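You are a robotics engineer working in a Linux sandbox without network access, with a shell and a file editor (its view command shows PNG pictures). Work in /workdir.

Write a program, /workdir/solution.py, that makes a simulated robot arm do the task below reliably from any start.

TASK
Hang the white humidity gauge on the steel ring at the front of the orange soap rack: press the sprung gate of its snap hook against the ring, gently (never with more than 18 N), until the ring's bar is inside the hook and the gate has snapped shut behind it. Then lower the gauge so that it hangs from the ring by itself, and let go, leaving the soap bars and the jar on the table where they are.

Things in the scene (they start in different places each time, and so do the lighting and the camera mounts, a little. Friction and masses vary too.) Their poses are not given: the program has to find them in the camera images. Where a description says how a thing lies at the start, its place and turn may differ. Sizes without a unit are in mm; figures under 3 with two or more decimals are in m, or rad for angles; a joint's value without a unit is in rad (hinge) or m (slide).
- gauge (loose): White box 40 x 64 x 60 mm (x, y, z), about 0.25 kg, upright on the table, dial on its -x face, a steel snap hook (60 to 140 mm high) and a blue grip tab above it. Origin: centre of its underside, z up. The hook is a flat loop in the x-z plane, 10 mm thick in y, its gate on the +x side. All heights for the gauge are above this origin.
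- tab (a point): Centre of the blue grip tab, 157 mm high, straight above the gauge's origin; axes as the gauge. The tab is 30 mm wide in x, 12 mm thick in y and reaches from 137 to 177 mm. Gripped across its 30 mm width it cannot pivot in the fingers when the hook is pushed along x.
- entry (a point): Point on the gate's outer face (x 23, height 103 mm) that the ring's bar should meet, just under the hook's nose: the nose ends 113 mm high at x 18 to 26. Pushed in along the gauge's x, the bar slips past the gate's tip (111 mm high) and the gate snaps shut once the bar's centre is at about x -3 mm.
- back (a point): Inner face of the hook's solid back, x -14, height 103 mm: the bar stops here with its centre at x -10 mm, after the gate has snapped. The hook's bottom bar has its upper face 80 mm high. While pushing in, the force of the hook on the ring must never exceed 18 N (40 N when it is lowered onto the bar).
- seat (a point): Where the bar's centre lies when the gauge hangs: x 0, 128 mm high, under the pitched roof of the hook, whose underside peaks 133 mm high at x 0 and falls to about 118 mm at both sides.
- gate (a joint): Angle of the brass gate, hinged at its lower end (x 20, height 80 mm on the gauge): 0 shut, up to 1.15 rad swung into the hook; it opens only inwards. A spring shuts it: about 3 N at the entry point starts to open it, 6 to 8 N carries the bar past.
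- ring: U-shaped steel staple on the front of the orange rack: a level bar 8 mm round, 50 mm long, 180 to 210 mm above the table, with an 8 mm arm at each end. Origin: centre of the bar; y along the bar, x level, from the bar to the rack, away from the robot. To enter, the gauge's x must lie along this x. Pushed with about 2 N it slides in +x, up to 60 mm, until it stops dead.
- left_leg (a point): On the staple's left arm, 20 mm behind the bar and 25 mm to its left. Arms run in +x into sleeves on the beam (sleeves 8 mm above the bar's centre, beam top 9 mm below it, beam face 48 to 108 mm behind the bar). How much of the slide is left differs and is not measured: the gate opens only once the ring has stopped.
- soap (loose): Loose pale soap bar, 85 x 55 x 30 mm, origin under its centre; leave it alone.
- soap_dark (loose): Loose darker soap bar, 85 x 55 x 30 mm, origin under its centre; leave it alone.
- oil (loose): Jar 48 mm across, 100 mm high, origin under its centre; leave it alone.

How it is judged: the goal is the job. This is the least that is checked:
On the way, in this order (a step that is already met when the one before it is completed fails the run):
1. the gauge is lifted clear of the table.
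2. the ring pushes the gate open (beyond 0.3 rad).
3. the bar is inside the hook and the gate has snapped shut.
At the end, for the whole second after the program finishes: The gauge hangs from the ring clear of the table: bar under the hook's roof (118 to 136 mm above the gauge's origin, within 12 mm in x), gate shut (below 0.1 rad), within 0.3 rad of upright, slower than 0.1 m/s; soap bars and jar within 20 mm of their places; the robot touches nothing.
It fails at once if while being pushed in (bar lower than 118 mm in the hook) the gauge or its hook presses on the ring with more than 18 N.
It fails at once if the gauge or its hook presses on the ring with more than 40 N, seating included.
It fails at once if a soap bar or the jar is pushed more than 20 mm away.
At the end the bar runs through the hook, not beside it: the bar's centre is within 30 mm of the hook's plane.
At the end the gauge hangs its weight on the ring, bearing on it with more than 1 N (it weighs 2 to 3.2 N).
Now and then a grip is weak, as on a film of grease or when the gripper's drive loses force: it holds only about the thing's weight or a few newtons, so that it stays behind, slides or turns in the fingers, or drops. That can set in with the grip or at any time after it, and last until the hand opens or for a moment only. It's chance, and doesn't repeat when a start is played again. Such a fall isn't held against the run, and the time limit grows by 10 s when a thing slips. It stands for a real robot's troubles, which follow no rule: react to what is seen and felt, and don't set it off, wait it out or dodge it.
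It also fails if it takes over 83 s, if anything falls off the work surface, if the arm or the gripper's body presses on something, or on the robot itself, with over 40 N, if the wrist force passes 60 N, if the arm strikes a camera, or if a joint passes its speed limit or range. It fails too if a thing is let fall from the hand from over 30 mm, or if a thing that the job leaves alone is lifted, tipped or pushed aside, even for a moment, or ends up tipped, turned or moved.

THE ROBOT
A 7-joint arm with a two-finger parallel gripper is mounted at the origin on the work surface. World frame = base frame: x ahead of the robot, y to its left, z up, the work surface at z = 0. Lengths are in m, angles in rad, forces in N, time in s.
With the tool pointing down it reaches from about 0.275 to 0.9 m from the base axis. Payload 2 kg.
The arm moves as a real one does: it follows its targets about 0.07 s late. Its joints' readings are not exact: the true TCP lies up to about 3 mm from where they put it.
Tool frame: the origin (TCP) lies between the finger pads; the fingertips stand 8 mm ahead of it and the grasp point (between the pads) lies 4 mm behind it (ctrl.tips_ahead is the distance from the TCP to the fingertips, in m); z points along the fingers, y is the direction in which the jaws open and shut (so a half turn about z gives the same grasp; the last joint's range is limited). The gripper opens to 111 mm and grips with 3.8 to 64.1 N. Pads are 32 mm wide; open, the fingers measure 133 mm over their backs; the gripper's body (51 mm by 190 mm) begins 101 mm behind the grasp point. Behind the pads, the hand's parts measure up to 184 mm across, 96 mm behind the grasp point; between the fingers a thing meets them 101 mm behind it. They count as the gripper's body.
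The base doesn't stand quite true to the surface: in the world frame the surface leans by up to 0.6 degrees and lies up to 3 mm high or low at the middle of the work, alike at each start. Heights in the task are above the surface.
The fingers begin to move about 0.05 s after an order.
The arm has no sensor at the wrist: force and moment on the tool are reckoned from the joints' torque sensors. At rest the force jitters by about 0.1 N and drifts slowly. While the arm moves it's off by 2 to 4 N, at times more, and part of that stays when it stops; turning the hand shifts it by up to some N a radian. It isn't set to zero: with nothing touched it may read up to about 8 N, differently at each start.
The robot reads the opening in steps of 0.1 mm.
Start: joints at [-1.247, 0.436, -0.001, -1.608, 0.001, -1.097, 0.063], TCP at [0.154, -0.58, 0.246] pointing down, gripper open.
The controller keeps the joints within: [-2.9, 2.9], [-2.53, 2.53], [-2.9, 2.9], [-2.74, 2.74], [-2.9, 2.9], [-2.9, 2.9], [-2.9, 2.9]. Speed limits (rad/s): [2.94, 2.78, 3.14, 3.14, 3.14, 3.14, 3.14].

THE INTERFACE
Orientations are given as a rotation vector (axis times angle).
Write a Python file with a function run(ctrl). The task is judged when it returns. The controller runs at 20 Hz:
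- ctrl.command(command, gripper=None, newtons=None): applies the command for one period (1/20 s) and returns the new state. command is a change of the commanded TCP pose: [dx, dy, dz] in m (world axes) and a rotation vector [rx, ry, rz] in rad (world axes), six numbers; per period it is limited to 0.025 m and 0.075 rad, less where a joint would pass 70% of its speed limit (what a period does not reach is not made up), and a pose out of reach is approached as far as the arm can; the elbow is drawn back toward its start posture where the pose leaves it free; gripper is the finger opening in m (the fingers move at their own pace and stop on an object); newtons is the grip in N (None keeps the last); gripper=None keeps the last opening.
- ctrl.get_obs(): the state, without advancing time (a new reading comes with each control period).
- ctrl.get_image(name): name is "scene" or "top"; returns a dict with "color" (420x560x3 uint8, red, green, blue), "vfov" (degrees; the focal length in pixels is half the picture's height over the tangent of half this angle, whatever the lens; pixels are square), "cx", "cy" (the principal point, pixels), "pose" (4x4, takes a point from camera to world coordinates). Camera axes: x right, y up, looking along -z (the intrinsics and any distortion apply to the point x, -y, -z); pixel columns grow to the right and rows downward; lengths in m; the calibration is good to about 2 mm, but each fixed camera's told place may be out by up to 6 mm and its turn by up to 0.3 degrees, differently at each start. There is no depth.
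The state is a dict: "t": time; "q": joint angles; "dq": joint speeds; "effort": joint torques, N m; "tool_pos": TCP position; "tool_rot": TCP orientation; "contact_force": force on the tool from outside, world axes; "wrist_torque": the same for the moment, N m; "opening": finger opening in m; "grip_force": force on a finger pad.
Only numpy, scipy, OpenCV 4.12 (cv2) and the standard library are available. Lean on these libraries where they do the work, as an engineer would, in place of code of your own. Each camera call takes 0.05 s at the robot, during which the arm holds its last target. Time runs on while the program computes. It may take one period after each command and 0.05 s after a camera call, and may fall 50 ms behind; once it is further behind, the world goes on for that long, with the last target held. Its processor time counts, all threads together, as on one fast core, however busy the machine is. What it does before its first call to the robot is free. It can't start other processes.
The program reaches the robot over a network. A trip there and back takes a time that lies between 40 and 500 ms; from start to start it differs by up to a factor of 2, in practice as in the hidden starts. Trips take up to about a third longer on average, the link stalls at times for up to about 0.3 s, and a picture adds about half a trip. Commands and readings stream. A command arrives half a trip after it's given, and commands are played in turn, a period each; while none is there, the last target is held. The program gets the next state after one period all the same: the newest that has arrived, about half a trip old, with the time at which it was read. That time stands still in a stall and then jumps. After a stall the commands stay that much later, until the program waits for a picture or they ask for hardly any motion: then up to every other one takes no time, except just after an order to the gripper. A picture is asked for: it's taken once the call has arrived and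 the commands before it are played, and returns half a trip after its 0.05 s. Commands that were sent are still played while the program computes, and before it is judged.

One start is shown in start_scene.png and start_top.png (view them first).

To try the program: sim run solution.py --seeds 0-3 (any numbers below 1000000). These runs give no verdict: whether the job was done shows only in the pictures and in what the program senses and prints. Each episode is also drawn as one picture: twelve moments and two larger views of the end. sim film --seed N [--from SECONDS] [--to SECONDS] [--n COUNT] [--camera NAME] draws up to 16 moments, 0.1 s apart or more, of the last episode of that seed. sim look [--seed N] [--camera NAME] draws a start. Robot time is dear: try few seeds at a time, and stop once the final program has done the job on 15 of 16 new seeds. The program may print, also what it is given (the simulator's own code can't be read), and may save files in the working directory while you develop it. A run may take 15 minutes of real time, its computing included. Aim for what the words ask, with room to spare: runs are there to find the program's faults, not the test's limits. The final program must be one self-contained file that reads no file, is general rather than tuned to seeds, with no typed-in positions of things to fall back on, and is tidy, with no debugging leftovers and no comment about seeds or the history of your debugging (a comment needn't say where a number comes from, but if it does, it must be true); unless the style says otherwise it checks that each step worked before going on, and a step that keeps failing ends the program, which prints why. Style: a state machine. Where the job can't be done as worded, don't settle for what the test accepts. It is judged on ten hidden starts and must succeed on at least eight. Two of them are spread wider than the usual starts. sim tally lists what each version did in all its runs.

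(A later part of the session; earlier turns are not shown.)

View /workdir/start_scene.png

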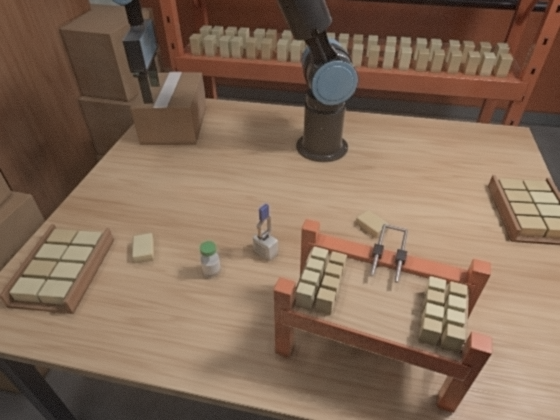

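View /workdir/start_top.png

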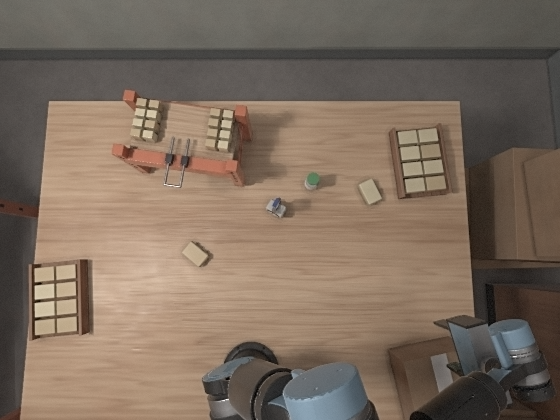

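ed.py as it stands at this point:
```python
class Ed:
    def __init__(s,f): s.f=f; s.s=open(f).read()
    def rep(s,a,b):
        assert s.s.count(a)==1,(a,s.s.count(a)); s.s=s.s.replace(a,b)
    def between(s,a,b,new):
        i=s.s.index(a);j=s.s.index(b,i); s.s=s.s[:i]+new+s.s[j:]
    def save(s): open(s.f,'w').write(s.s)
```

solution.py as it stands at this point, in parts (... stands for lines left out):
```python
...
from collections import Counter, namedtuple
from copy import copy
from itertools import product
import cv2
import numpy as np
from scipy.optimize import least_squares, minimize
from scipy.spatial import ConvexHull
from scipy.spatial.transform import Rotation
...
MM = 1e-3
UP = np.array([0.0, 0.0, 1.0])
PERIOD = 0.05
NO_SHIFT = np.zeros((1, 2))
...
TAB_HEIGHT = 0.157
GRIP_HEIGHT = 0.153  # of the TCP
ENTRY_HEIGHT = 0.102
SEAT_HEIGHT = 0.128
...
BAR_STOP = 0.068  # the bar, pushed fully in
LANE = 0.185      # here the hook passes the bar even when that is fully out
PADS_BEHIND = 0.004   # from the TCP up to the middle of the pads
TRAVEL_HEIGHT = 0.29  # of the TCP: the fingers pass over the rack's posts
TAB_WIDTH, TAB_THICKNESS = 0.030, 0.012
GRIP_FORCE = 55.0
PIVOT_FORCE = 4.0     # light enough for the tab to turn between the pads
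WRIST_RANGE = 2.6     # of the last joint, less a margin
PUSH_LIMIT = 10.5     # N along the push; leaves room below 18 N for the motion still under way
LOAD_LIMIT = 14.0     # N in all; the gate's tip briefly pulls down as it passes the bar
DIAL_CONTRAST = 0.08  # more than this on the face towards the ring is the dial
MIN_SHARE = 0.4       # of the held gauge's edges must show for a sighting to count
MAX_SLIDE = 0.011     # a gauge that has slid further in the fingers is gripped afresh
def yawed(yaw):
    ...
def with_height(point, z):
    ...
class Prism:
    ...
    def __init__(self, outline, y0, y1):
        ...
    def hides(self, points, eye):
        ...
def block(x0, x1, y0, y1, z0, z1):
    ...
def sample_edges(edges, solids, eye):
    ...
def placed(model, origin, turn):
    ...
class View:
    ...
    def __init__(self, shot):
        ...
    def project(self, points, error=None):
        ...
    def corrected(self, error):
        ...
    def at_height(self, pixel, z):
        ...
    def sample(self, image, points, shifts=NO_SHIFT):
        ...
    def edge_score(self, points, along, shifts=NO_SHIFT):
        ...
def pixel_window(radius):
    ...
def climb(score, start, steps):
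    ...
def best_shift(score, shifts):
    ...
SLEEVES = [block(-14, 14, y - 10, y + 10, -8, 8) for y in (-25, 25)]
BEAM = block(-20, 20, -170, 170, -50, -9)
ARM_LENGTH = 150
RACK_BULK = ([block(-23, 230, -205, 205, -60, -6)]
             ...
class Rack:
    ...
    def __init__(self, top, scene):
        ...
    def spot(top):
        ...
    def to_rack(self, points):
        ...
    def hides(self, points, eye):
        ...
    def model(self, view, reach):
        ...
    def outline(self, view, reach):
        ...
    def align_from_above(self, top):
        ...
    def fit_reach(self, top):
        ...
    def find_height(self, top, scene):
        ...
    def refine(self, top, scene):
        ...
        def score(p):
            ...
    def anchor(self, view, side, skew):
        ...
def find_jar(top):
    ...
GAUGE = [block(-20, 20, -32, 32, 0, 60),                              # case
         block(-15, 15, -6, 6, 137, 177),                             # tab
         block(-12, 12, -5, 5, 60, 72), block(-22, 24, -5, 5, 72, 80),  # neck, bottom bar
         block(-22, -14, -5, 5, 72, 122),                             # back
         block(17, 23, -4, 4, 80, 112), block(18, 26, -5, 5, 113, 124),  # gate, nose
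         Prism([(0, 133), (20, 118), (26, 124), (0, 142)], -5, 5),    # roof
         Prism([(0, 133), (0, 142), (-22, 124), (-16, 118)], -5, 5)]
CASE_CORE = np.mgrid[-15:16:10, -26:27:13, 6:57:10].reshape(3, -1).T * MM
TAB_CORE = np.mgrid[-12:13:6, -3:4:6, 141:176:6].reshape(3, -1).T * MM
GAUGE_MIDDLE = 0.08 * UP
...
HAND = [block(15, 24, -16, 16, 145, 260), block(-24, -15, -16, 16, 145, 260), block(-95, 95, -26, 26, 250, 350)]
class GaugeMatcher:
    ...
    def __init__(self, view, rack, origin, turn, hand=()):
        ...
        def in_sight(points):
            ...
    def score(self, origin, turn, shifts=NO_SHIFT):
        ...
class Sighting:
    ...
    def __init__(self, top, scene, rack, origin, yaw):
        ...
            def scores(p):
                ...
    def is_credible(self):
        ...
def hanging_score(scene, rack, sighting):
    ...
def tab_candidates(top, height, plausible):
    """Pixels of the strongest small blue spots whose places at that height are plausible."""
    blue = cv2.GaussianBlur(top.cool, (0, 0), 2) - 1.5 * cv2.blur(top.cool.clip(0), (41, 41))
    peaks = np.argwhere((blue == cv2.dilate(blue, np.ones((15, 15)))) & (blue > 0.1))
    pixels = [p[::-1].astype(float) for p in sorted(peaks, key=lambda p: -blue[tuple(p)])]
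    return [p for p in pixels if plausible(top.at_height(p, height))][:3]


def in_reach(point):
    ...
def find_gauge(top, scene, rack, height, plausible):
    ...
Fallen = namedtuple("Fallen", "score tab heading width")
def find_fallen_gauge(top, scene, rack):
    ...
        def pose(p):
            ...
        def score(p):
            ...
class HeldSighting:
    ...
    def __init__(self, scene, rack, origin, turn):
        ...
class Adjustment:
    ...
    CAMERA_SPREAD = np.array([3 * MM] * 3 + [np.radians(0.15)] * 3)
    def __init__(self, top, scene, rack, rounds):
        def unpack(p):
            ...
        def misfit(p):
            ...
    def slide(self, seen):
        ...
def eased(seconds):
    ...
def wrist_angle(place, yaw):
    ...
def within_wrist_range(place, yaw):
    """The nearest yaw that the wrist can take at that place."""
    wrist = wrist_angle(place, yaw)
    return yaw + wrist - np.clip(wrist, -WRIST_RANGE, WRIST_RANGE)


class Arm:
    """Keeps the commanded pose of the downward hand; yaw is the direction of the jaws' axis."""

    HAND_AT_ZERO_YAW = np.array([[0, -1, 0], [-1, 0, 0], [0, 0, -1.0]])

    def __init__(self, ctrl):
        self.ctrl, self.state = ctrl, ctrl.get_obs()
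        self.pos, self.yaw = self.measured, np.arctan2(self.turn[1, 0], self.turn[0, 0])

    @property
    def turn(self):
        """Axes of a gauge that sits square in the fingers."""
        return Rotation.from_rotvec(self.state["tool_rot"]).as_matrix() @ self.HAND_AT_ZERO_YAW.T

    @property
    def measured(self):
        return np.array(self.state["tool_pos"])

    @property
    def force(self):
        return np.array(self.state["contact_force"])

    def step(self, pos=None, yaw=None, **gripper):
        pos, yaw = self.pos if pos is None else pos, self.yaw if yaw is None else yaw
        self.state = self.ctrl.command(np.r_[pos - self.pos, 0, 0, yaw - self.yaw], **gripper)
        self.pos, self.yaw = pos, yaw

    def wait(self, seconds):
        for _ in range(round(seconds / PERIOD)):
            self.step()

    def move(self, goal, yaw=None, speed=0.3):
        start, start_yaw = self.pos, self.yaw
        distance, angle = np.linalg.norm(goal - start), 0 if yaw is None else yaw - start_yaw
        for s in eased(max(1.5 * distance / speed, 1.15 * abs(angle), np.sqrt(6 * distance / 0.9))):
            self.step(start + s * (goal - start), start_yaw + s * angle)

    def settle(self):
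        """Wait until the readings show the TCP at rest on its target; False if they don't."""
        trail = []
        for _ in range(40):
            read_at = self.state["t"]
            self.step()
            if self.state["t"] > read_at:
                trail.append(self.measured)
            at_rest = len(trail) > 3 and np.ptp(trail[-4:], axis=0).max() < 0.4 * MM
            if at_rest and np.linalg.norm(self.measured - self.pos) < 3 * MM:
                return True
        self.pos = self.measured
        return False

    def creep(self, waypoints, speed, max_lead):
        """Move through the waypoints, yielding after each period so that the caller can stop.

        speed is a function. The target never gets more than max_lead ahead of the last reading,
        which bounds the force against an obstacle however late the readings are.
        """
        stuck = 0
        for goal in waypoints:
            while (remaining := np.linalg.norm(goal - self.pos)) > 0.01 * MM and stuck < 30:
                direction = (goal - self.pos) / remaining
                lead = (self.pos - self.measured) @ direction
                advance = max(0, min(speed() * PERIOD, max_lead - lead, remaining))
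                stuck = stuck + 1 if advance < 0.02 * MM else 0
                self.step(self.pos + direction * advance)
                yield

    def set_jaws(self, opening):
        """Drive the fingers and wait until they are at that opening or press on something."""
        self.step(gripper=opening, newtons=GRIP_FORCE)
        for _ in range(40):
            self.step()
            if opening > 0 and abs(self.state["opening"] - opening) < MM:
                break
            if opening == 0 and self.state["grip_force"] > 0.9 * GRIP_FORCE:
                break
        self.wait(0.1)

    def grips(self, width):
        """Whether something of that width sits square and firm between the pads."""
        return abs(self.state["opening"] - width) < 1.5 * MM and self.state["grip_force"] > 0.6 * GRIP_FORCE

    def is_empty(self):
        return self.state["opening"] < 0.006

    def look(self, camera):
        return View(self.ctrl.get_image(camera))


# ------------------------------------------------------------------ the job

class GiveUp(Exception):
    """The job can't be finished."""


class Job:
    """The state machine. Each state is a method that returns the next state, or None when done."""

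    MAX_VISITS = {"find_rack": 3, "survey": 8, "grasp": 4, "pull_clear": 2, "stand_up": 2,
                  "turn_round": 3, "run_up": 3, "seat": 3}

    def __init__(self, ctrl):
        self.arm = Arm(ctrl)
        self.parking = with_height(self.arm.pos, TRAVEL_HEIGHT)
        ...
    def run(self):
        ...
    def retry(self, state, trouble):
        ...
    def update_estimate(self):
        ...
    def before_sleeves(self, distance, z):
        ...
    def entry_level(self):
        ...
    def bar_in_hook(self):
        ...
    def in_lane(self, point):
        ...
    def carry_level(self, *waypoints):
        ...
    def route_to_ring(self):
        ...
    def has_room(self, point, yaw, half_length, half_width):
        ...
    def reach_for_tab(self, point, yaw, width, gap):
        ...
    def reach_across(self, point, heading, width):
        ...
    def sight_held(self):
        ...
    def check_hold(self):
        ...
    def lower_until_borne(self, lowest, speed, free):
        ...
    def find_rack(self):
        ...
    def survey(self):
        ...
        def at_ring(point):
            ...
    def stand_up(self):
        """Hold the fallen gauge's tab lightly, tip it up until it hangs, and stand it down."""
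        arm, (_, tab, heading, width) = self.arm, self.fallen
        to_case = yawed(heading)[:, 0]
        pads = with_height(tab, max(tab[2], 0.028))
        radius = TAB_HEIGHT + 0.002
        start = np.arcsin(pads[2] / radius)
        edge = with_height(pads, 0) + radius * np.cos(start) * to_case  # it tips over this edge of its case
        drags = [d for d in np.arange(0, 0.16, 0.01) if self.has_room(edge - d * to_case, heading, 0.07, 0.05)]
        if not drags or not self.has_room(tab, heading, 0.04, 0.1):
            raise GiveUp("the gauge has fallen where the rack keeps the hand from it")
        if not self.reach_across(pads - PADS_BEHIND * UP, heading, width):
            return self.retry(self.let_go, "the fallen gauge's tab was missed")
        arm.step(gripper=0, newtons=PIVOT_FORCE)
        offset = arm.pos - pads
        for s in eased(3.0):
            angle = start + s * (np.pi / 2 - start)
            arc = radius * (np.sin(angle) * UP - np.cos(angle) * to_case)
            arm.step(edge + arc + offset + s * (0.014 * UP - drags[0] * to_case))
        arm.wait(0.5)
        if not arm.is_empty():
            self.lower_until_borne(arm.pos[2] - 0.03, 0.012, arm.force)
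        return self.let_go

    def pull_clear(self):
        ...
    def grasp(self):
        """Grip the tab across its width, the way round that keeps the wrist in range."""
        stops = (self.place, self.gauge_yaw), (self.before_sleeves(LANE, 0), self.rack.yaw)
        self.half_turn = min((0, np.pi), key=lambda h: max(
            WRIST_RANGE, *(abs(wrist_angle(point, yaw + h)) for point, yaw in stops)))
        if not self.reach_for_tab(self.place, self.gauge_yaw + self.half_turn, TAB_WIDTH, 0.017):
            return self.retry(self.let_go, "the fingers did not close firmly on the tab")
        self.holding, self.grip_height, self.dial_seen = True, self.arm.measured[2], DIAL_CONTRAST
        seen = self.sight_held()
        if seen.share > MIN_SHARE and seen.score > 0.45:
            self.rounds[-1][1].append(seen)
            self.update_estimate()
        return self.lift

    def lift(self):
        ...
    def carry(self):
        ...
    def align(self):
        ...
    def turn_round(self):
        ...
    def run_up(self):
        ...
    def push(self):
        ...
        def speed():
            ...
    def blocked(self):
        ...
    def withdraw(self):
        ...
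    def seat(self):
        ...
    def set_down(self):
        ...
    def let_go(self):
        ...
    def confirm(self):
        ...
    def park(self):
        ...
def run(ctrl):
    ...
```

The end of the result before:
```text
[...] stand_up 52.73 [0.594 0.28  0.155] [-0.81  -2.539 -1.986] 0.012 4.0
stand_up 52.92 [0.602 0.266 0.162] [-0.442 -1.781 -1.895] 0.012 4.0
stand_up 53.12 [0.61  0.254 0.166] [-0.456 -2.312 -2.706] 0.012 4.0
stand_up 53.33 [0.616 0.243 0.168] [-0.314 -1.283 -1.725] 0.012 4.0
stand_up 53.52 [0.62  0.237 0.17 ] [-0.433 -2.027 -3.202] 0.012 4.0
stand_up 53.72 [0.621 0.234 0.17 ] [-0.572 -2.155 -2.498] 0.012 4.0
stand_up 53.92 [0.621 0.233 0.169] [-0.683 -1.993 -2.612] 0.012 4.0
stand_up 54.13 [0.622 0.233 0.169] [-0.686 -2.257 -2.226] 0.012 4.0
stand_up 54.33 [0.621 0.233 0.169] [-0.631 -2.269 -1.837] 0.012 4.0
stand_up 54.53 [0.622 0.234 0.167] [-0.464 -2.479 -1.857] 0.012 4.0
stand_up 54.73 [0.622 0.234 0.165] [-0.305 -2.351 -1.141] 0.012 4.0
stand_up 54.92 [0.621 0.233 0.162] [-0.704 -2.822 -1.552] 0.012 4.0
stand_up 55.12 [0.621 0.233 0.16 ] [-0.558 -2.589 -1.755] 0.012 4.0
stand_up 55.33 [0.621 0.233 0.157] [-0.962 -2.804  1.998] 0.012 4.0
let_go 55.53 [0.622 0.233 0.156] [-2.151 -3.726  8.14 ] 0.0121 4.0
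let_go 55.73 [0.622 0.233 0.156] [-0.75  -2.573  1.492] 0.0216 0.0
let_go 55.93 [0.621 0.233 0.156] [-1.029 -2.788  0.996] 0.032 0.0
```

```bash
cd /workdir; python3 - <<'E'
from ed import Ed
e=Ed('solution.py')
e.rep("""- drags[0] * to_case))
""","""- drags[0] * to_case))
            if arm.is_empty() and s < 0.4:
                return self.retry(self.stand_up, "the fallen gauge's tab slid out")
""")
e.rep('"stand_up": 2','"stand_up": 3')
e.rep("if seen.share > MIN_SHARE and seen.score > 0.45:","if seen.share > MIN_SHARE and seen.score > 0.45 and abs(self.estimate.slide(seen)) < 2 * MAX_SLIDE:")
e.save()
E
sed -n '1,50p;/^# -* the arm/,$p' solution.py
```

```text
"""Hang the humidity gauge on the rack's ring by its snap hook.

The rack and the gauge are found by fitting edge models to both cameras' pictures. A small
bundle adjustment takes out the cameras' mounting errors, using the gauge's known height and
the hand itself as references. The push through the gate and the seating go by force.
"""
from collections import Counter, namedtuple
from copy import copy
from itertools import product

import cv2
import numpy as np
from scipy.optimize import least_squares, minimize
from scipy.spatial import ConvexHull
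from scipy.spatial.transform import Rotation

cv2.setNumThreads(1)

MM = 1e-3
UP = np.array([0.0, 0.0, 1.0])
PERIOD = 0.05
NO_SHIFT = np.zeros((1, 2))

# Heights above the gauge's origin.
TAB_HEIGHT = 0.157
GRIP_HEIGHT = 0.153  # of the TCP
ENTRY_HEIGHT = 0.102
SEAT_HEIGHT = 0.128

# Distances in front of the centre of the rack's sleeves.
BAR_STOP = 0.068  # the bar, pushed fully in
LANE = 0.185      # here the hook passes the bar even when that is fully out

PADS_BEHIND = 0.004   # from the TCP up to the middle of the pads
TRAVEL_HEIGHT = 0.29  # of the TCP: the fingers pass over the rack's posts
TAB_WIDTH, TAB_THICKNESS = 0.030, 0.012
GRIP_FORCE = 55.0
PIVOT_FORCE = 4.0     # light enough for the tab to turn between the pads
WRIST_RANGE = 2.6     # of the last joint, less a margin
PUSH_LIMIT = 10.5     # N along the push; leaves room below 18 N for the motion still under way
LOAD_LIMIT = 14.0     # N in all; the gate's tip briefly pulls down as it passes the bar
DIAL_CONTRAST = 0.08  # more than this on the face towards the ring is the dial
MIN_SHARE = 0.4       # of the held gauge's edges must show for a sighting to count
MAX_SLIDE = 0.011     # a gauge that has slid further in the fingers is gripped afresh


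# ------------------------------------------------------------------ geometry

def yawed(yaw):
    c, s = np.cos(yaw), np.sin(yaw)
# ------------------------------------------------------------------ the arm

def eased(seconds):
    """Progress from 0 to 1, period by period, starting and ending at rest."""
    s = np.linspace(0, 1, int(seconds / PERIOD) + 2)[1:]
    return s * s * (3 - 2 * s)


def wrist_angle(place, yaw):
    """About where the last joint stands with the hand down at that place and yaw."""
    return np.arctan2(place[1], place[0]) + np.pi / 2 - yaw


def within_wrist_range(place, yaw):
    """The nearest yaw that the wrist can take at that place."""
    wrist = wrist_angle(place, yaw)
    return yaw + wrist - np.clip(wrist, -WRIST_RANGE, WRIST_RANGE)


class Arm:
    """Keeps the commanded pose of the downward hand; yaw is the direction of the jaws' axis."""

    HAND_AT_ZERO_YAW = np.array([[0, -1, 0], [-1, 0, 0], [0, 0, -1.0]])

    def __init__(self, ctrl):
        self.ctrl, self.state = ctrl, ctrl.get_obs()
        self.pos, self.yaw = self.measured, np.arctan2(self.turn[1, 0], self.turn[0, 0])

    @property
    def turn(self):
        """Axes of a gauge that sits square in the fingers."""
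        return Rotation.from_rotvec(self.state["tool_rot"]).as_matrix() @ self.HAND_AT_ZERO_YAW.T

    @property
    def measured(self):
        return np.array(self.state["tool_pos"])

    @property
    def force(self):
        return np.array(self.state["contact_force"])

    def step(self, pos=None, yaw=None, **gripper):
        pos, yaw = self.pos if pos is None else pos, self.yaw if yaw is None else yaw
        self.state = self.ctrl.command(np.r_[pos - self.pos, 0, 0, yaw - self.yaw], **gripper)
        self.pos, self.yaw = pos, yaw

    def wait(self, seconds):
        for _ in range(round(seconds / PERIOD)):
            self.step()

    def move(self, goal, yaw=None, speed=0.3):
        start, start_yaw = self.pos, self.yaw
        distance, angle = np.linalg.norm(goal - start), 0 if yaw is None else yaw - start_yaw
        for s in eased(max(1.5 * distance / speed, 1.15 * abs(angle), np.sqrt(6 * distance / 0.9))):
            self.step(start + s * (goal - start), start_yaw + s * angle)

    def settle(self):
        """Wait until the readings show the TCP at rest on its target; False if they don't."""
        trail = []
        for _ in range(40):
            read_at = self.state["t"]
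            self.step()
            if self.state["t"] > read_at:
                trail.append(self.measured)
            at_rest = len(trail) > 3 and np.ptp(trail[-4:], axis=0).max() < 0.4 * MM
            if at_rest and np.linalg.norm(self.measured - self.pos) < 3 * MM:
                return True
        self.pos = self.measured
        return False

    def creep(self, waypoints, speed, max_lead):
        """Move through the waypoints, yielding after each period so that the caller can stop.

        speed is a function. The target never gets more than max_lead ahead of the last reading,
        which bounds the force against an obstacle however late the readings are.
        """
        stuck = 0
        for goal in waypoints:
            while (remaining := np.linalg.norm(goal - self.pos)) > 0.01 * MM and stuck < 30:
                direction = (goal - self.pos) / remaining
                lead = (self.pos - self.measured) @ direction
                advance = max(0, min(speed() * PERIOD, max_lead - lead, remaining))
                stuck = stuck + 1 if advance < 0.02 * MM else 0
                self.step(self.pos + direction * advance)
                yield

    def set_jaws(self, opening):
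        """Drive the fingers and wait until they are at that opening or press on something."""
        self.step(gripper=opening, newtons=GRIP_FORCE)
        for _ in range(40):
            self.step()
            if opening > 0 and abs(self.state["opening"] - opening) < MM:
                break
            if opening == 0 and self.state["grip_force"] > 0.9 * GRIP_FORCE:
                break
        self.wait(0.1)

    def grips(self, width):
        """Whether something of that width sits square and firm between the pads."""
        return abs(self.state["opening"] - width) < 1.5 * MM and self.state["grip_force"] > 0.6 * GRIP_FORCE

    def is_empty(self):
        return self.state["opening"] < 0.006

    def look(self, camera):
        return View(self.ctrl.get_image(camera))


# ------------------------------------------------------------------ the job

class GiveUp(Exception):
    """The job can't be finished."""


class Job:
    """The state machine. Each state is a method that returns the next state, or None when done."""

    MAX_VISITS = {"find_rack": 3, "survey": 8, "grasp": 4, "pull_clear": 2, "stand_up": 3,
                  "turn_round": 3, "run_up": 3, "seat": 3}

    def __init__(self, ctrl):
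        self.arm = Arm(ctrl)
        self.parking = with_height(self.arm.pos, TRAVEL_HEIGHT)
        self.trouble = None
        self.rounds = []
        self.half_turn = 0.0   # of the hand at the ring: 0 or pi
        self.holding = False
        self.met_ring = False
        self.seated = False    # the ring was felt to take the gauge's weight

    def run(self):
        state, visits = self.find_rack, Counter()
        try:
            while state:
                visits[state.__name__] += 1
                if visits[state.__name__] > self.MAX_VISITS.get(state.__name__, np.inf):
                    raise GiveUp(f"{self.trouble}, time and again")
                state = state()
            print("The gauge hangs on the ring.")
        except GiveUp as reason:
            print(f"Giving up at {state.__name__}: {reason}.")
            if self.holding:
                self.set_down()

    def retry(self, state, trouble):
        self.trouble = trouble
        print(f"{self.arm.state['t']:.1f} s: {trouble}; next: {state.__name__}.")
        return state

    # ---- helpers

    def update_estimate(self):
        """Sets sleeves to the point the TCP must aim at, allowing for how the gauge is held."""
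        self.estimate = Adjustment(self.top, self.scene, self.rack, self.rounds)
        self.sleeves = self.estimate.sleeves - yawed(self.rack.yaw + self.half_turn) @ self.estimate.in_hand

    def before_sleeves(self, distance, z):
        return with_height(self.sleeves - distance * self.inward, z)

    def entry_level(self):
        return self.sleeves[2] - ENTRY_HEIGHT + self.grip_height

    def bar_in_hook(self):
        """Expected x of the stopped bar in the gauge's frame."""
        return (self.sleeves - self.arm.measured) @ self.inward - BAR_STOP

    def in_lane(self, point):
        """The point, drawn back from the rack as far as the lane if it is nearer."""
        return point - self.inward * max(0, (point - self.sleeves) @ self.inward + LANE)

    def carry_level(self, *waypoints):
        """TCP height that takes the gauge over the soap bars, and over the jar if it is near."""
        path = np.vstack([np.linspace(a, b, 30) for a, b in zip(waypoints, waypoints[1:])])
        clear = self.jar is not None and np.linalg.norm((path - self.jar)[:, :2], axis=1).min() > 0.085
        return GRIP_HEIGHT + (0.07 if clear else 0.14)

    def route_to_ring(self):
        return self.arm.pos, self.in_lane(self.arm.pos), self.before_sleeves(LANE, 0)

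    def has_room(self, point, yaw, half_length, half_width):
        """Whether a rectangle at the point, its length along yaw, keeps clear of rack and ring."""
        grid = np.mgrid[-1:1:9j, -1:1:9j, 0:1].reshape(3, -1).T * (half_length, half_width, 0)
        x, y, _ = self.rack.to_rack(point + grid @ yawed(yaw).T).T
        on_rack = (np.abs(y) < 0.215) & (x > -0.026)
        on_ring = (np.abs(y) < 0.035) & (x > -self.rack.reach - 0.01)
        return not np.any((on_rack | on_ring) & (x < 0.24))

    def reach_for_tab(self, point, yaw, width, gap):
        """Come down to the point and close on the tab; False if the grip isn't as expected."""
        self.arm.step(gripper=width + 2 * gap)
        self.arm.move(with_height(self.arm.pos, TRAVEL_HEIGHT))
        self.arm.move(with_height(point, TRAVEL_HEIGHT), yaw, speed=0.4)
        self.arm.move(with_height(point, max(point[2], 0.044)), speed=0.2)
        if point[2] < 0.044 and self.arm.settle():  # this low, a finger may meet a soap bar
            if self.lower_until_borne(point[2], 0.012, self.arm.force):
                self.arm.move(self.arm.pos + 0.003 * UP)
        if not self.arm.settle():
            return False
        self.arm.set_jaws(0)
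        return self.arm.grips(width)

    def reach_across(self, point, heading, width):
        """Grip the tab with the jaws square to the heading, the wrist near its middle."""
        yaw = heading + np.pi / 2
        return self.reach_for_tab(point, yaw + np.pi * round(wrist_angle(point, yaw) / np.pi), width, 0.012)

    def sight_held(self):
        scene = self.arm.look("scene")
        self.arm.step()
        turn = self.arm.turn
        return HeldSighting(scene, self.rack, self.arm.measured - self.grip_height * turn[:, 2], turn)

    def check_hold(self):
        """None if the gauge sits in the fingers as it was gripped, else the state to recover in."""
        self.arm.settle()
        seen = self.last_seen = self.sight_held()
        if self.arm.is_empty():
            return self.retry(self.let_go, "the gauge slipped out of the fingers")
        if not self.arm.grips(TAB_WIDTH):
            return self.retry(self.set_down, "the grip has gone slack")
        if seen.share > MIN_SHARE:
            calibrated = any(held for _, held in self.rounds)
            limit = MAX_SLIDE if calibrated else 2 * MAX_SLIDE
            if seen.score < 0.4 or abs(self.estimate.slide(seen)) > limit:
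                return self.retry(self.set_down, "the gauge has shifted in the fingers")
            self.rounds[-1][1].append(seen)
            self.update_estimate()
        return None

    def lower_until_borne(self, lowest, speed, free):
        """Lower the hand until it reads a few newtons above free; False if it never does."""
        for _ in self.arm.creep([with_height(self.arm.pos, lowest)], lambda: speed, 3.5 * MM):
            if (self.arm.force - free)[2] > 3.2:
                self.arm.move(with_height(self.arm.pos, self.arm.measured[2] - 0.5 * MM))
                return True
        return False

    # ---- states

    def find_rack(self):
        self.top, self.scene = self.arm.look("top"), self.arm.look("scene")
        self.rack = Rack(self.top, self.scene)
        if self.rack.score < 0.36 or not 0.155 < self.rack.origin[2] < 0.235:
            return self.retry(self.find_rack, "the ring can't be made out")
        self.inward = yawed(self.rack.yaw)[:, 0]
        self.sleeves = self.rack.origin
        self.jar = find_jar(self.top)
        return self.survey

    def survey(self):
        """With the arm out of the picture: does the gauge hang, or where does it stand?"""
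        top, scene, rack = self.arm.look("top"), self.arm.look("scene"), self.rack

        def at_ring(point):
            x, y, _ = rack.to_rack(point)
            return -0.15 < x < -0.05 and abs(y) < 0.035

        if self.met_ring:
            hanging = find_gauge(top, scene, rack, rack.origin[2] - SEAT_HEIGHT, at_ring)
            if hanging and hanging_score(scene, rack, hanging) > (0.40 if self.seated else 0.46):
                return None
            self.seated = False
            rack.fit_reach(top)
        standing = find_gauge(top, scene, rack, 0.0, in_reach)
        if standing and not standing.is_credible():
            standing = None
        if self.rounds and not (standing and standing.top_score > 0.6):
            self.fallen = find_fallen_gauge(top.corrected(self.estimate.top_error),
                                            scene.corrected(self.estimate.scene_error), rack)
            if self.fallen.score > (standing.top_score + 0.05 if standing else 0.52):
                return self.retry(self.stand_up, "the gauge has fallen over")
        if not standing:
            return self.retry(self.survey, "the gauge is seen neither on the table nor on the ring")
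        self.rounds.append((standing, []))
        self.update_estimate()
        self.place, self.gauge_yaw = with_height(self.estimate.place, GRIP_HEIGHT), standing.yaw
        cramped = not self.has_room(standing.origin, standing.yaw, 0.043, 0.016)
        if len(self.rounds) == 1:
            self.free_spot = self.in_lane(self.place) if cramped else self.place
        return self.pull_clear if cramped else self.grasp

    def stand_up(self):
        """Hold the fallen gauge's tab lightly, tip it up until it hangs, and stand it down."""
        arm, (_, tab, heading, width) = self.arm, self.fallen
        to_case = yawed(heading)[:, 0]
        pads = with_height(tab, max(tab[2], 0.028))
        radius = TAB_HEIGHT + 0.002
        start = np.arcsin(pads[2] / radius)
        edge = with_height(pads, 0) + radius * np.cos(start) * to_case  # it tips over this edge of its case
        drags = [d for d in np.arange(0, 0.16, 0.01) if self.has_room(edge - d * to_case, heading, 0.07, 0.05)]
        if not drags or not self.has_room(tab, heading, 0.04, 0.1):
            raise GiveUp("the gauge has fallen where the rack keeps the hand from it")
        if not self.reach_across(pads - PADS_BEHIND * UP, heading, width):
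            return self.retry(self.let_go, "the fallen gauge's tab was missed")
        arm.step(gripper=0, newtons=PIVOT_FORCE)
        offset = arm.pos - pads
        for s in eased(3.0):
            angle = start + s * (np.pi / 2 - start)
            arc = radius * (np.sin(angle) * UP - np.cos(angle) * to_case)
            arm.step(edge + arc + offset + s * (0.014 * UP - drags[0] * to_case))
            if arm.is_empty() and s < 0.4:
                return self.retry(self.stand_up, "the fallen gauge's tab slid out")
        arm.wait(0.5)
        if not arm.is_empty():
            self.lower_until_borne(arm.pos[2] - 0.03, 0.012, arm.force)
        return self.let_go

    def pull_clear(self):
        """The ring is in a finger's way: take the tab by its flat sides and move the gauge out."""
        along = yawed(self.gauge_yaw)[:, 0]
        offsets = [d * along for d in sorted(np.arange(-0.018, 0.019, 0.003), key=abs)
                   if self.has_room(self.rounds[-1][0].origin + d * along, self.gauge_yaw, 0.016, 0.028)]
        if not offsets:
            raise GiveUp("the gauge stands too far under the ring to be gripped")
        if not self.reach_across(self.place + offsets[0], self.gauge_yaw, TAB_THICKNESS):
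            return self.retry(self.let_go, "the tab under the ring was missed")
        self.holding = True
        self.arm.move(self.arm.pos + 2 * MM * UP - 0.03 * self.inward, speed=0.06)
        return self.set_down

    def grasp(self):
        """Grip the tab across its width, the way round that keeps the wrist in range."""
        stops = (self.place, self.gauge_yaw), (self.before_sleeves(LANE, 0), self.rack.yaw)
        self.half_turn = min((0, np.pi), key=lambda h: max(
            WRIST_RANGE, *(abs(wrist_angle(point, yaw + h)) for point, yaw in stops)))
        if not self.reach_for_tab(self.place, self.gauge_yaw + self.half_turn, TAB_WIDTH, 0.017):
            return self.retry(self.let_go, "the fingers did not close firmly on the tab")
        self.holding, self.grip_height, self.dial_seen = True, self.arm.measured[2], DIAL_CONTRAST
        seen = self.sight_held()
        if seen.share > MIN_SHARE and seen.score > 0.45 and abs(self.estimate.slide(seen)) < 2 * MAX_SLIDE:
            self.rounds[-1][1].append(seen)
            self.update_estimate()
        return self.lift

    def lift(self):
        self.arm.move(with_height(self.arm.pos, self.carry_level(*self.route_to_ring())), speed=0.12)
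        return self.check_hold() or self.carry

    def carry(self):
        _, corner, end = self.route_to_ring()
        self.arm.move(corner, speed=0.2)
        self.arm.move(with_height(end, corner[2]), self.rack.yaw + self.half_turn, speed=0.2)
        self.arm.move(with_height(end, self.entry_level()), speed=0.12)
        return self.align

    def align(self):
        """Sight the held gauge next to the ring and bring its entry point in line with the bar."""
        recovery = self.check_hold()
        if recovery:
            return recovery
        if self.last_seen.dial > self.dial_seen:
            self.dial_seen = self.last_seen.dial
            return self.retry(self.turn_round, "the dial faces the ring")
        self.arm.move(self.before_sleeves(LANE, self.entry_level()), speed=0.05)
        self.arm.settle()
        self.level = self.entry_level() + self.arm.pos[2] - self.arm.measured[2]
        return self.run_up

    def turn_round(self):
        self.half_turn = np.pi - self.half_turn
        self.arm.move(self.arm.pos, self.rack.yaw + self.half_turn)
        return self.align

    def run_up(self):
        """Start towards the ring, noting what force the moving arm reads with nothing touched."""
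        path = self.arm.creep([self.before_sleeves(LANE - 0.015, self.level)], lambda: 0.025, 7 * MM)
        self.free = np.median([self.arm.force for _ in path], axis=0)
        self.met_ring, self.corrections = True, 0
        return self.push

    def push(self):
        """Slide the ring to its stop, then press on until the gate's resistance snaps away."""
        arm = self.arm
        load = peak = 0.0
        self.last_easy_depth = self.bar_in_hook()
        self.seat_place = self.before_sleeves(BAR_STOP + 0.001, 0)

        def speed():
            if (self.sleeves - arm.pos) @ self.inward - BAR_STOP > 0.038:
                return 0.025
            return np.clip((PUSH_LIMIT + 2 - load) * MM, 2 * MM, 0.008)

        # Once the bar is past the nose the gauge dips, so that the gate need not open as far.
        path = np.array([self.before_sleeves(BAR_STOP + x, self.level - dip)
                         for x, dip in ((0.013, 0), (0.003, 0.004), (-0.022, 0.004)) if x < self.bar_in_hook()])
        lowest = self.level - 0.008
        for _ in arm.creep(path, speed, 6.5 * MM):
            felt, depth = arm.force - self.free, self.bar_in_hook()
            load = np.hypot(felt @ self.inward, felt[2])
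            if arm.is_empty():
                return self.retry(self.let_go, "the gauge slipped out of the fingers at the ring")
            if not arm.grips(TAB_WIDTH):
                return self.retry(self.withdraw, "the grip gave way at the ring")
            if -felt @ self.inward > PUSH_LIMIT or load > LOAD_LIMIT:
                return self.blocked
            if load < 6:
                self.last_easy_depth = depth
            gate_is_heavy = load > 8.5 and (depth < 0.012 or self.last_easy_depth - depth > 0.003)
            if gate_is_heavy and self.level > lowest:  # bring the bar nearer to the gate's tip
                self.level -= 0.4 * MM
                path[:, 2] -= 0.4 * MM
                arm.step(arm.pos - 0.4 * MM * UP)
            if depth < 0.022:
                peak = max(peak, load)
            if peak > 3 and load < 0.4 * peak and depth < 0.01:
                return self.seat
        return self.retry(self.withdraw, "the gate wasn't felt to snap")

    def blocked(self):
        """The push took too much force: ease off, tell what was met and correct the height."""
        arm, depth = self.arm, self.bar_in_hook()
        arm.step(with_height(arm.measured - 0.002 * self.inward, arm.pos[2]))
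        if depth < 0.005:  # the hook's back, or the gate's tip, which lowering sets free
            return self.seat
        if self.corrections == 2:
            return self.retry(self.withdraw, "the gate doesn't open")
        self.corrections += 1
        stiff = self.last_easy_depth - depth < 0.003
        self.level += 0.005 if stiff else -0.004
        arm.move(arm.pos - 0.004 * self.inward, speed=0.03)
        arm.move(with_height(arm.pos, self.level), speed=0.03)
        arm.wait(0.4)
        return self.retry(self.push, "the bar met the hook's nose" if stiff else "the bar is too low on the gate")

    def withdraw(self):
        """Back away to the lane. If the ring holds the gauge back, the bar is in the hook."""
        arm = self.arm
        free = None
        for _ in arm.creep([self.before_sleeves(LANE, arm.pos[2])], lambda: 0.02, 4.5 * MM):
            if arm.is_empty():
                return self.retry(self.let_go, "the gauge slipped out of the fingers at the ring")
            if free is None and self.bar_in_hook() > 0.045:
                free = arm.force
            if free is not None and (arm.force - free) @ self.inward > 4:
                self.seat_place = arm.measured + 0.015 * self.inward
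                return self.seat
        return self.set_down

    def seat(self):
        """Centre the bar under the roof and lower the gauge onto it."""
        arm = self.arm
        arm.wait(0.3)
        free = np.minimum(arm.force, self.free + 2)
        for _ in arm.creep([with_height(self.seat_place, self.level - 0.014)], lambda: 0.01, 3 * MM):
            if (arm.force - free)[2] > 4:
                break
        else:
            arm.wait(0.2)
            free = arm.force
        self.seated = self.lower_until_borne(self.level - 0.037, 0.0045, free) and not arm.is_empty()
        if self.seated or arm.is_empty():
            return self.let_go
        arm.move(with_height(arm.pos, self.level), speed=0.03)
        return self.retry(self.withdraw, "the ring didn't take the gauge's weight")

    def set_down(self):
        """Stand the gauge on a spot known to be free, so that it can be gripped afresh."""
        arm = self.arm
        near_start = np.linalg.norm((arm.pos - self.place)[:2]) < 0.003
        if not near_start:
            route = arm.pos, self.in_lane(arm.pos), self.in_lane(self.free_spot), self.free_spot
            level = self.carry_level(*route)
            for point in route:
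                arm.move(with_height(point, level), within_wrist_range(point, arm.yaw), speed=0.2)
        if not arm.is_empty():
            arm.move(with_height(arm.pos, GRIP_HEIGHT + 0.036), speed=0.1)
            arm.settle()
            self.lower_until_borne(GRIP_HEIGHT - 0.003, 0.012, arm.force)
        return self.let_go()

    def let_go(self):
        """Open the fingers and rise clear."""
        arm = self.arm
        arm.set_jaws(0.05 if arm.is_empty() else arm.state["opening"] + 0.02)
        self.holding, self.released_at = False, arm.measured
        arm.move(with_height(arm.pos, max(TRAVEL_HEIGHT, arm.pos[2] + 0.07)), speed=0.15)
        return self.confirm if self.seated else self.park

    def confirm(self):
        """Let the gauge come to rest and see that it still hangs where it was let go."""
        self.arm.wait(1.5)
        scene = self.arm.look("scene").corrected(self.estimate.scene_error)
        turn = yawed(self.rack.yaw)
        origin = self.released_at - self.grip_height * UP + self.arm.turn @ self.estimate.in_hand
        seen = GaugeMatcher(scene, self.rack, origin, turn).score(origin, turn, pixel_window(3)).max()
        return None if seen > 0.46 else self.park

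    def park(self):
        """Move the arm out of the cameras' way."""
        self.arm.move(self.parking, within_wrist_range(self.parking, self.arm.yaw), speed=0.45)
        return self.survey


def run(ctrl):
    Job(ctrl).run()
```

```bash
cd /workdir; python3 - <<'E'
from ed import Ed
e=Ed('solution.py')
e.rep("""        return self.retry(self.withdraw, "the gate wasn't felt to snap")""","""        return self.blocked if load > 7 else self.retry(self.withdraw, "the gate wasn't felt to snap")""")
e.rep("height))][:3]","height))][:4]")
e.rep("        return self.let_go()\n","        return self.let_go\n")
e.rep("                self.set_down()\n","                self.set_down()\n                self.let_go()\n")
e.rep("""errors, using the gauge's known height and
the hand itself as references. The push through the gate and the seating go by force.
""","""errors, using the gauge, on the table and
in the hand, as the reference. The push through the gate and the seating go by force.

States:   find_rack, survey, grasp, lift, carry, align, run_up, push, seat, let_go, confirm.
Recovery: blocked, withdraw, set_down, park, pull_clear, stand_up, turn_round.
""")
e.rep("        self.holding = False\n        self.met_ring = False\n","        self.holding = False\n        self.met_ring = False  # a push has been started, so the gauge may be on the ring\n")
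e.rep("        self.rounds = []\n","        self.rounds = []       # sightings of the gauge, grip by grip\n")
e.rep("""        if self.last_seen.dial > self.dial_seen:
""","""        if self.last_seen.dial > self.dial_seen:  # after a turn, only a clearer dial counts
""")
e.save()
E
sim run solution.py --seeds 100-107
```

```text
seed 100: ran (32.04 s, 0.76 s of it while the program computed)
  peaks (forces smoothed over 0.04 s; joint_speed as a share of its limit): {'wrist_N': 11.44, 'joint_speed': 0.25}
  printed:
    The gauge hangs on the ring.
seed 101: ran (30.82 s, 0.78 s of it while the program computed)
  peaks (forces smoothed over 0.04 s; joint_speed as a share of its limit): {'wrist_N': 10.71, 'joint_speed': 0.2}
  printed:
    The gauge hangs on the ring.
seed 102: ran (31.78 s, 0.78 s of it while the program computed)
  peaks (forces smoothed over 0.04 s; joint_speed as a share of its limit): {'wrist_N': 11.45, 'joint_speed': 0.18}
  printed:
    The gauge hangs on the ring.
seed 103: ran (29.18 s, 0.78 s of it while the program computed)
  peaks (forces smoothed over 0.04 s; joint_speed as a share of its limit): {'wrist_N': 11.31, 'joint_speed': 0.2}
  printed:
    The gauge hangs on the ring.
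seed 104: ran (27.79 s, 0.72 s of it while the program computed)
  peaks (forces smoothed over 0.04 s; joint_speed as a share of its limit): {'wrist_N': 11.06, 'joint_speed': 0.27}
  printed:
    The gauge hangs on the ring.
seed 105: ran (32.0 s, 0.77 s of it while the program computed)
  peaks (forces smoothed over 0.04 s; joint_speed as a share of its limit): {'wrist_N': 12.2, 'joint_speed': 0.29}
  printed:
    The gauge hangs on the ring.
seed 106: ran (31.88 s, 0.72 s of it while the program computed)
  peaks (forces smoothed over 0.04 s; joint_speed as a share of its limit): {'wrist_N': 11.94, 'joint_speed': 0.34}
  printed:
    The gauge hangs on the ring.
seed 107: ran (28.31 s, 0.81 s of it while the program computed)
  peaks (forces smoothed over 0.04 s; joint_speed as a share of its limit): {'wrist_N': 11.18, 'joint_speed': 0.4}
  printed:
    The gauge hangs on the ring.
seed 100 drawn, picture: /workdir/pics/film_57_100.png
seed 101 drawn, picture: /workdir/pics/film_57_101.png
seed 102 drawn, picture: /workdir/pics/film_57_102.png
seed 103 drawn, picture: /workdir/pics/film_57_103.png
seed 104 drawn, picture: /workdir/pics/film_57_104.png
seed 105 drawn, picture: /workdir/pics/film_57_105.png
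seed 106 drawn, picture: /workdir/pics/film_57_106.png
seed 107 drawn, picture: /workdir/pics/film_57_107.png
8 run
```

```bash
cd /workdir; sim run solution.py --seeds 108-115 | grep -v drawn; python3 - <<'E'
import cv2,glob,numpy as np
ims=[]
for s in range(100,116):
    im=cv2.imread(sorted(glob.glob(f'pics/film_*_{s}.png'))[-1])[675:,600:]
    c=im[130:370,170:520].copy();c=cv2.resize(c,None,fx=1.25,fy=1.25,interpolation=cv2.INTER_CUBIC);cv2.putText(c,str(s),(4,18),0,.6,(0,255,255),2);ims.append(c)
cv2.imwrite('pics/ends.png',np.vstack([np.hstack(ims[i:i+4]) for i in range(0,16,4)]))
E
sim tally | tail -4
```

View /workdir/pics/ends.png

```text
seed 108: ran (29.56 s, 0.83 s of it while the program computed)
  peaks (forces smoothed over 0.04 s; joint_speed as a share of its limit): {'wrist_N': 11.11, 'joint_speed': 0.35}
  printed:
    The gauge hangs on the ring.
seed 109: ran (33.08 s, 0.93 s of it while the program computed)
  peaks (forces smoothed over 0.04 s; joint_speed as a share of its limit): {'wrist_N': 11.42, 'joint_speed': 0.36}
  printed:
    The gauge hangs on the ring.
seed 110: ran (28.97 s, 0.79 s of it while the program computed)
  peaks (forces smoothed over 0.04 s; joint_speed as a share of its limit): {'wrist_N': 11.18, 'joint_speed': 0.41}
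  printed:
    The gauge hangs on the ring.
seed 111: ran (30.89 s, 0.88 s of it while the program computed)
  peaks (forces smoothed over 0.04 s; joint_speed as a share of its limit): {'wrist_N': 12.05, 'joint_speed': 0.37}
  printed:
    The gauge hangs on the ring.
seed 112: ran (30.04 s, 0.87 s of it while the program computed)
  peaks (forces smoothed over 0.04 s; joint_speed as a share of its limit): {'wrist_N': 10.4, 'joint_speed': 0.38}
  printed:
    The gauge hangs on the ring.
seed 113: ran (31.52 s, 0.82 s of it while the program computed)
  peaks (forces smoothed over 0.04 s; joint_speed as a share of its limit): {'wrist_N': 12.24, 'joint_speed': 0.45}
  printed:
    The gauge hangs on the ring.
seed 114: ran (28.66 s, 0.72 s of it while the program computed)
  peaks (forces smoothed over 0.04 s; joint_speed as a share of its limit): {'wrist_N': 11.31, 'joint_speed': 0.16}
  printed:
    The gauge hangs on the ring.
seed 115: ran (28.01 s, 0.79 s of it while the program computed)
  peaks (forces smoothed over 0.04 s; joint_speed as a share of its limit): {'wrist_N': 11.9, 'joint_speed': 0.41}
  printed:
    The gauge hangs on the ring.
8 run
version 17, dev_l.py: 1 runs, on seeds 16; peak wrist force 19 N, highest fall 0 mm, largest shift of a thing to be left alone 0 mm
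version 18, dev_a.py: 2 runs, on seeds 3,17; peak wrist force 11 N, highest fall 71 mm, largest shift of a thing to be left alone 0 mm
version 19, dev_l.py: 1 runs, on seeds 16; peak wrist force 12 N, highest fall 0 mm, largest shift of a thing to be left alone 0 mm
version 20, solution.py as it stands: 16 runs, on seeds 100-115; peak wrist force 12 N, highest fall 0 mm, largest shift of a thing to be left alone 0 mm
```

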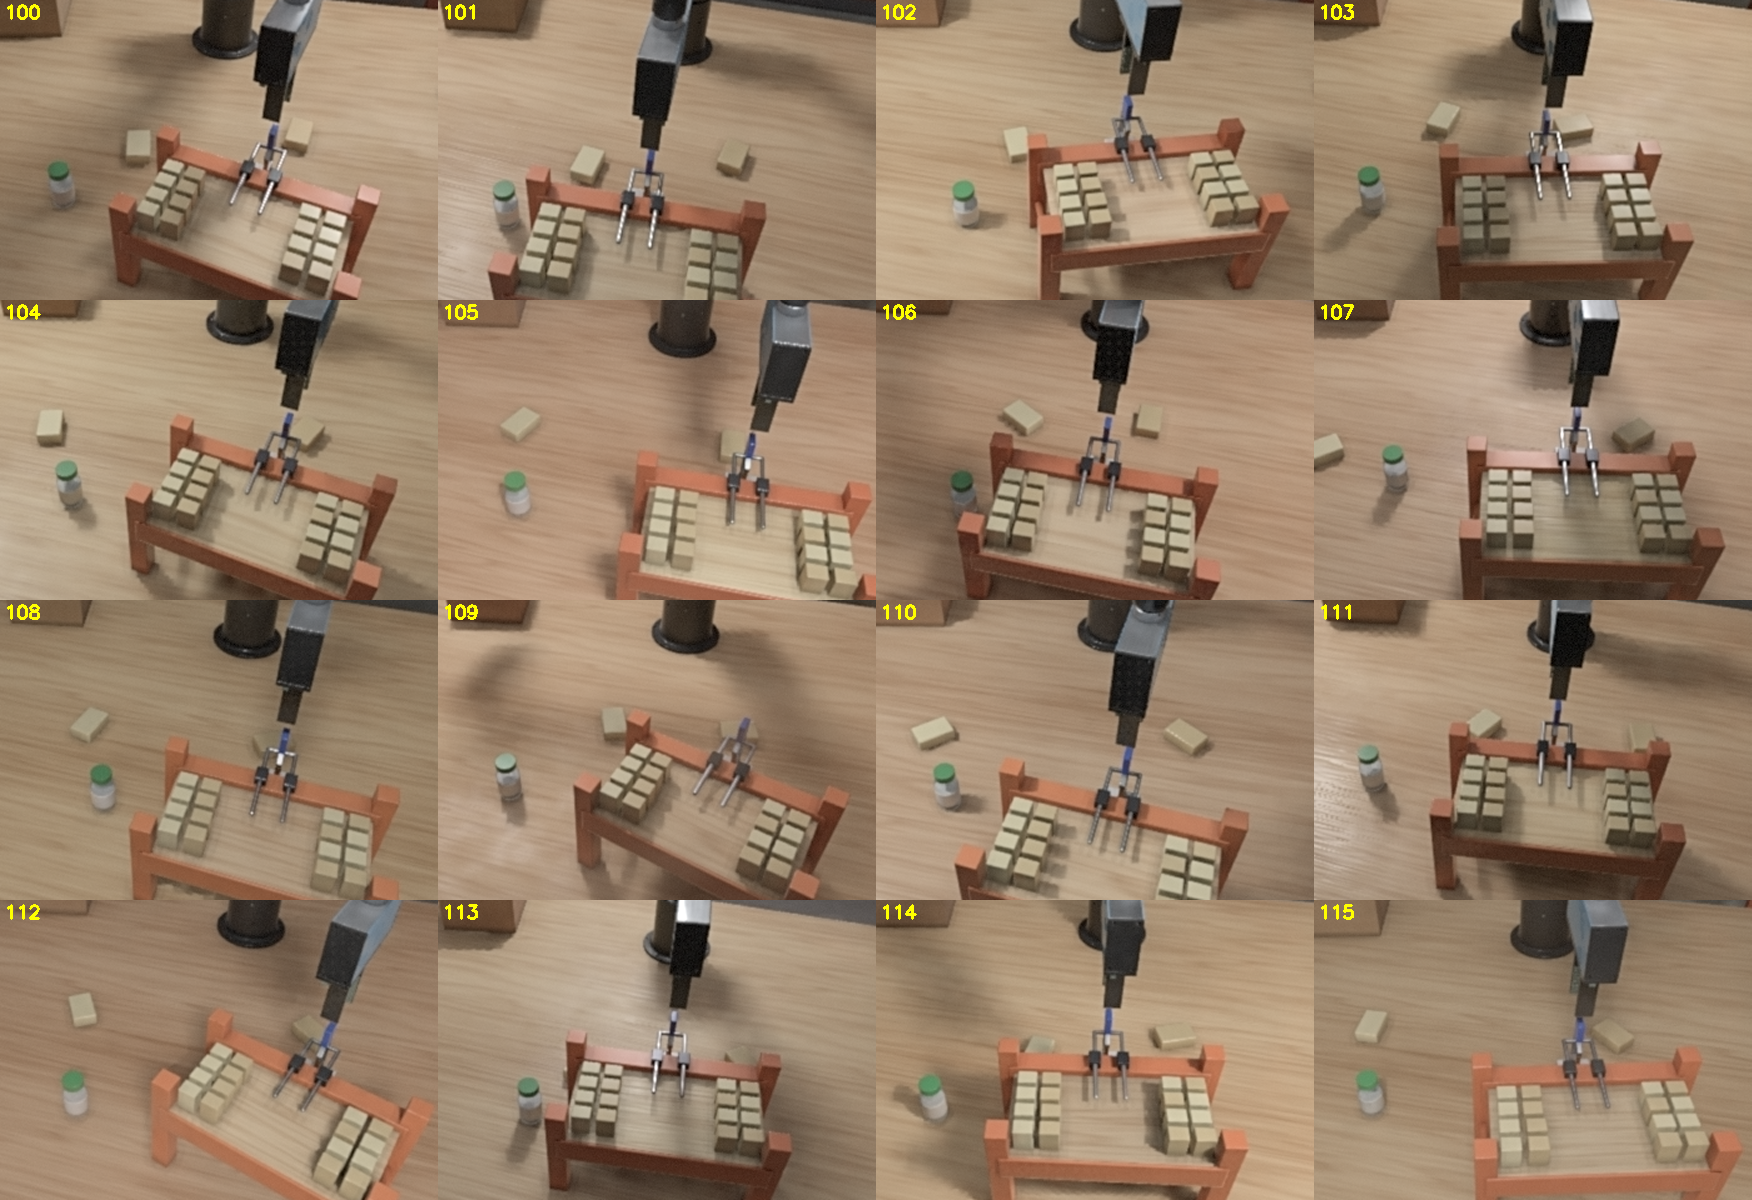

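```bash
cd /workdir; sim tally; grep -nE "seed|open\(|pickle" solution.py
```

```text
versions 1-8: 26 runs
version 9, dev.py: 8 runs, on seeds 12-19; peak wrist force 23 N, highest fall 0 mm, largest shift of a thing to be left alone 0 mm
version 10, dev_a.py: 3 runs, on seeds 3,12,16; peak wrist force 71 N, highest fall 60 mm, largest shift of a thing to be left alone 12 mm
version 11, dev_a.py: 2 runs, on seeds 12,17; peak wrist force 17 N, highest fall 56 mm, largest shift of a thing to be left alone 11 mm
version 12, dev_u.py: 1 runs, on seeds 5; peak wrist force 61 N, highest fall 0 mm, largest shift of a thing to be left alone 1 mm
version 13, dev_f.py: 1 runs, on seeds 15; peak wrist force 11 N, highest fall 0 mm, largest shift of a thing to be left alone 0 mm
version 14, dev_a.py: 2 runs, on seeds 3,17; peak wrist force 8 N, highest fall 58 mm, largest shift of a thing to be left alone 0 mm
version 15, dev_g.py: 1 runs, on seeds 19; peak wrist force 12 N, highest fall 0 mm, largest shift of a thing to be left alone 0 mm
version 16, dev_h.py: 1 runs, on seeds 14; peak wrist force 13 N, highest fall 0 mm, largest shift of a thing to be left alone 0 mm
version 17, dev_l.py: 1 runs, on seeds 16; peak wrist force 19 N, highest fall 0 mm, largest shift of a thing to be left alone 0 mm
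version 18, dev_a.py: 2 runs, on seeds 3,17; peak wrist force 11 N, highest fall 71 mm, largest shift of a thing to be left alone 0 mm
version 19, dev_l.py: 1 runs, on seeds 16; peak wrist force 12 N, highest fall 0 mm, largest shift of a thing to be left alone 0 mm
version 20, solution.py as it stands: 16 runs, on seeds 100-115; peak wrist force 12 N, highest fall 0 mm, largest shift of a thing to be left alone 0 mm
```

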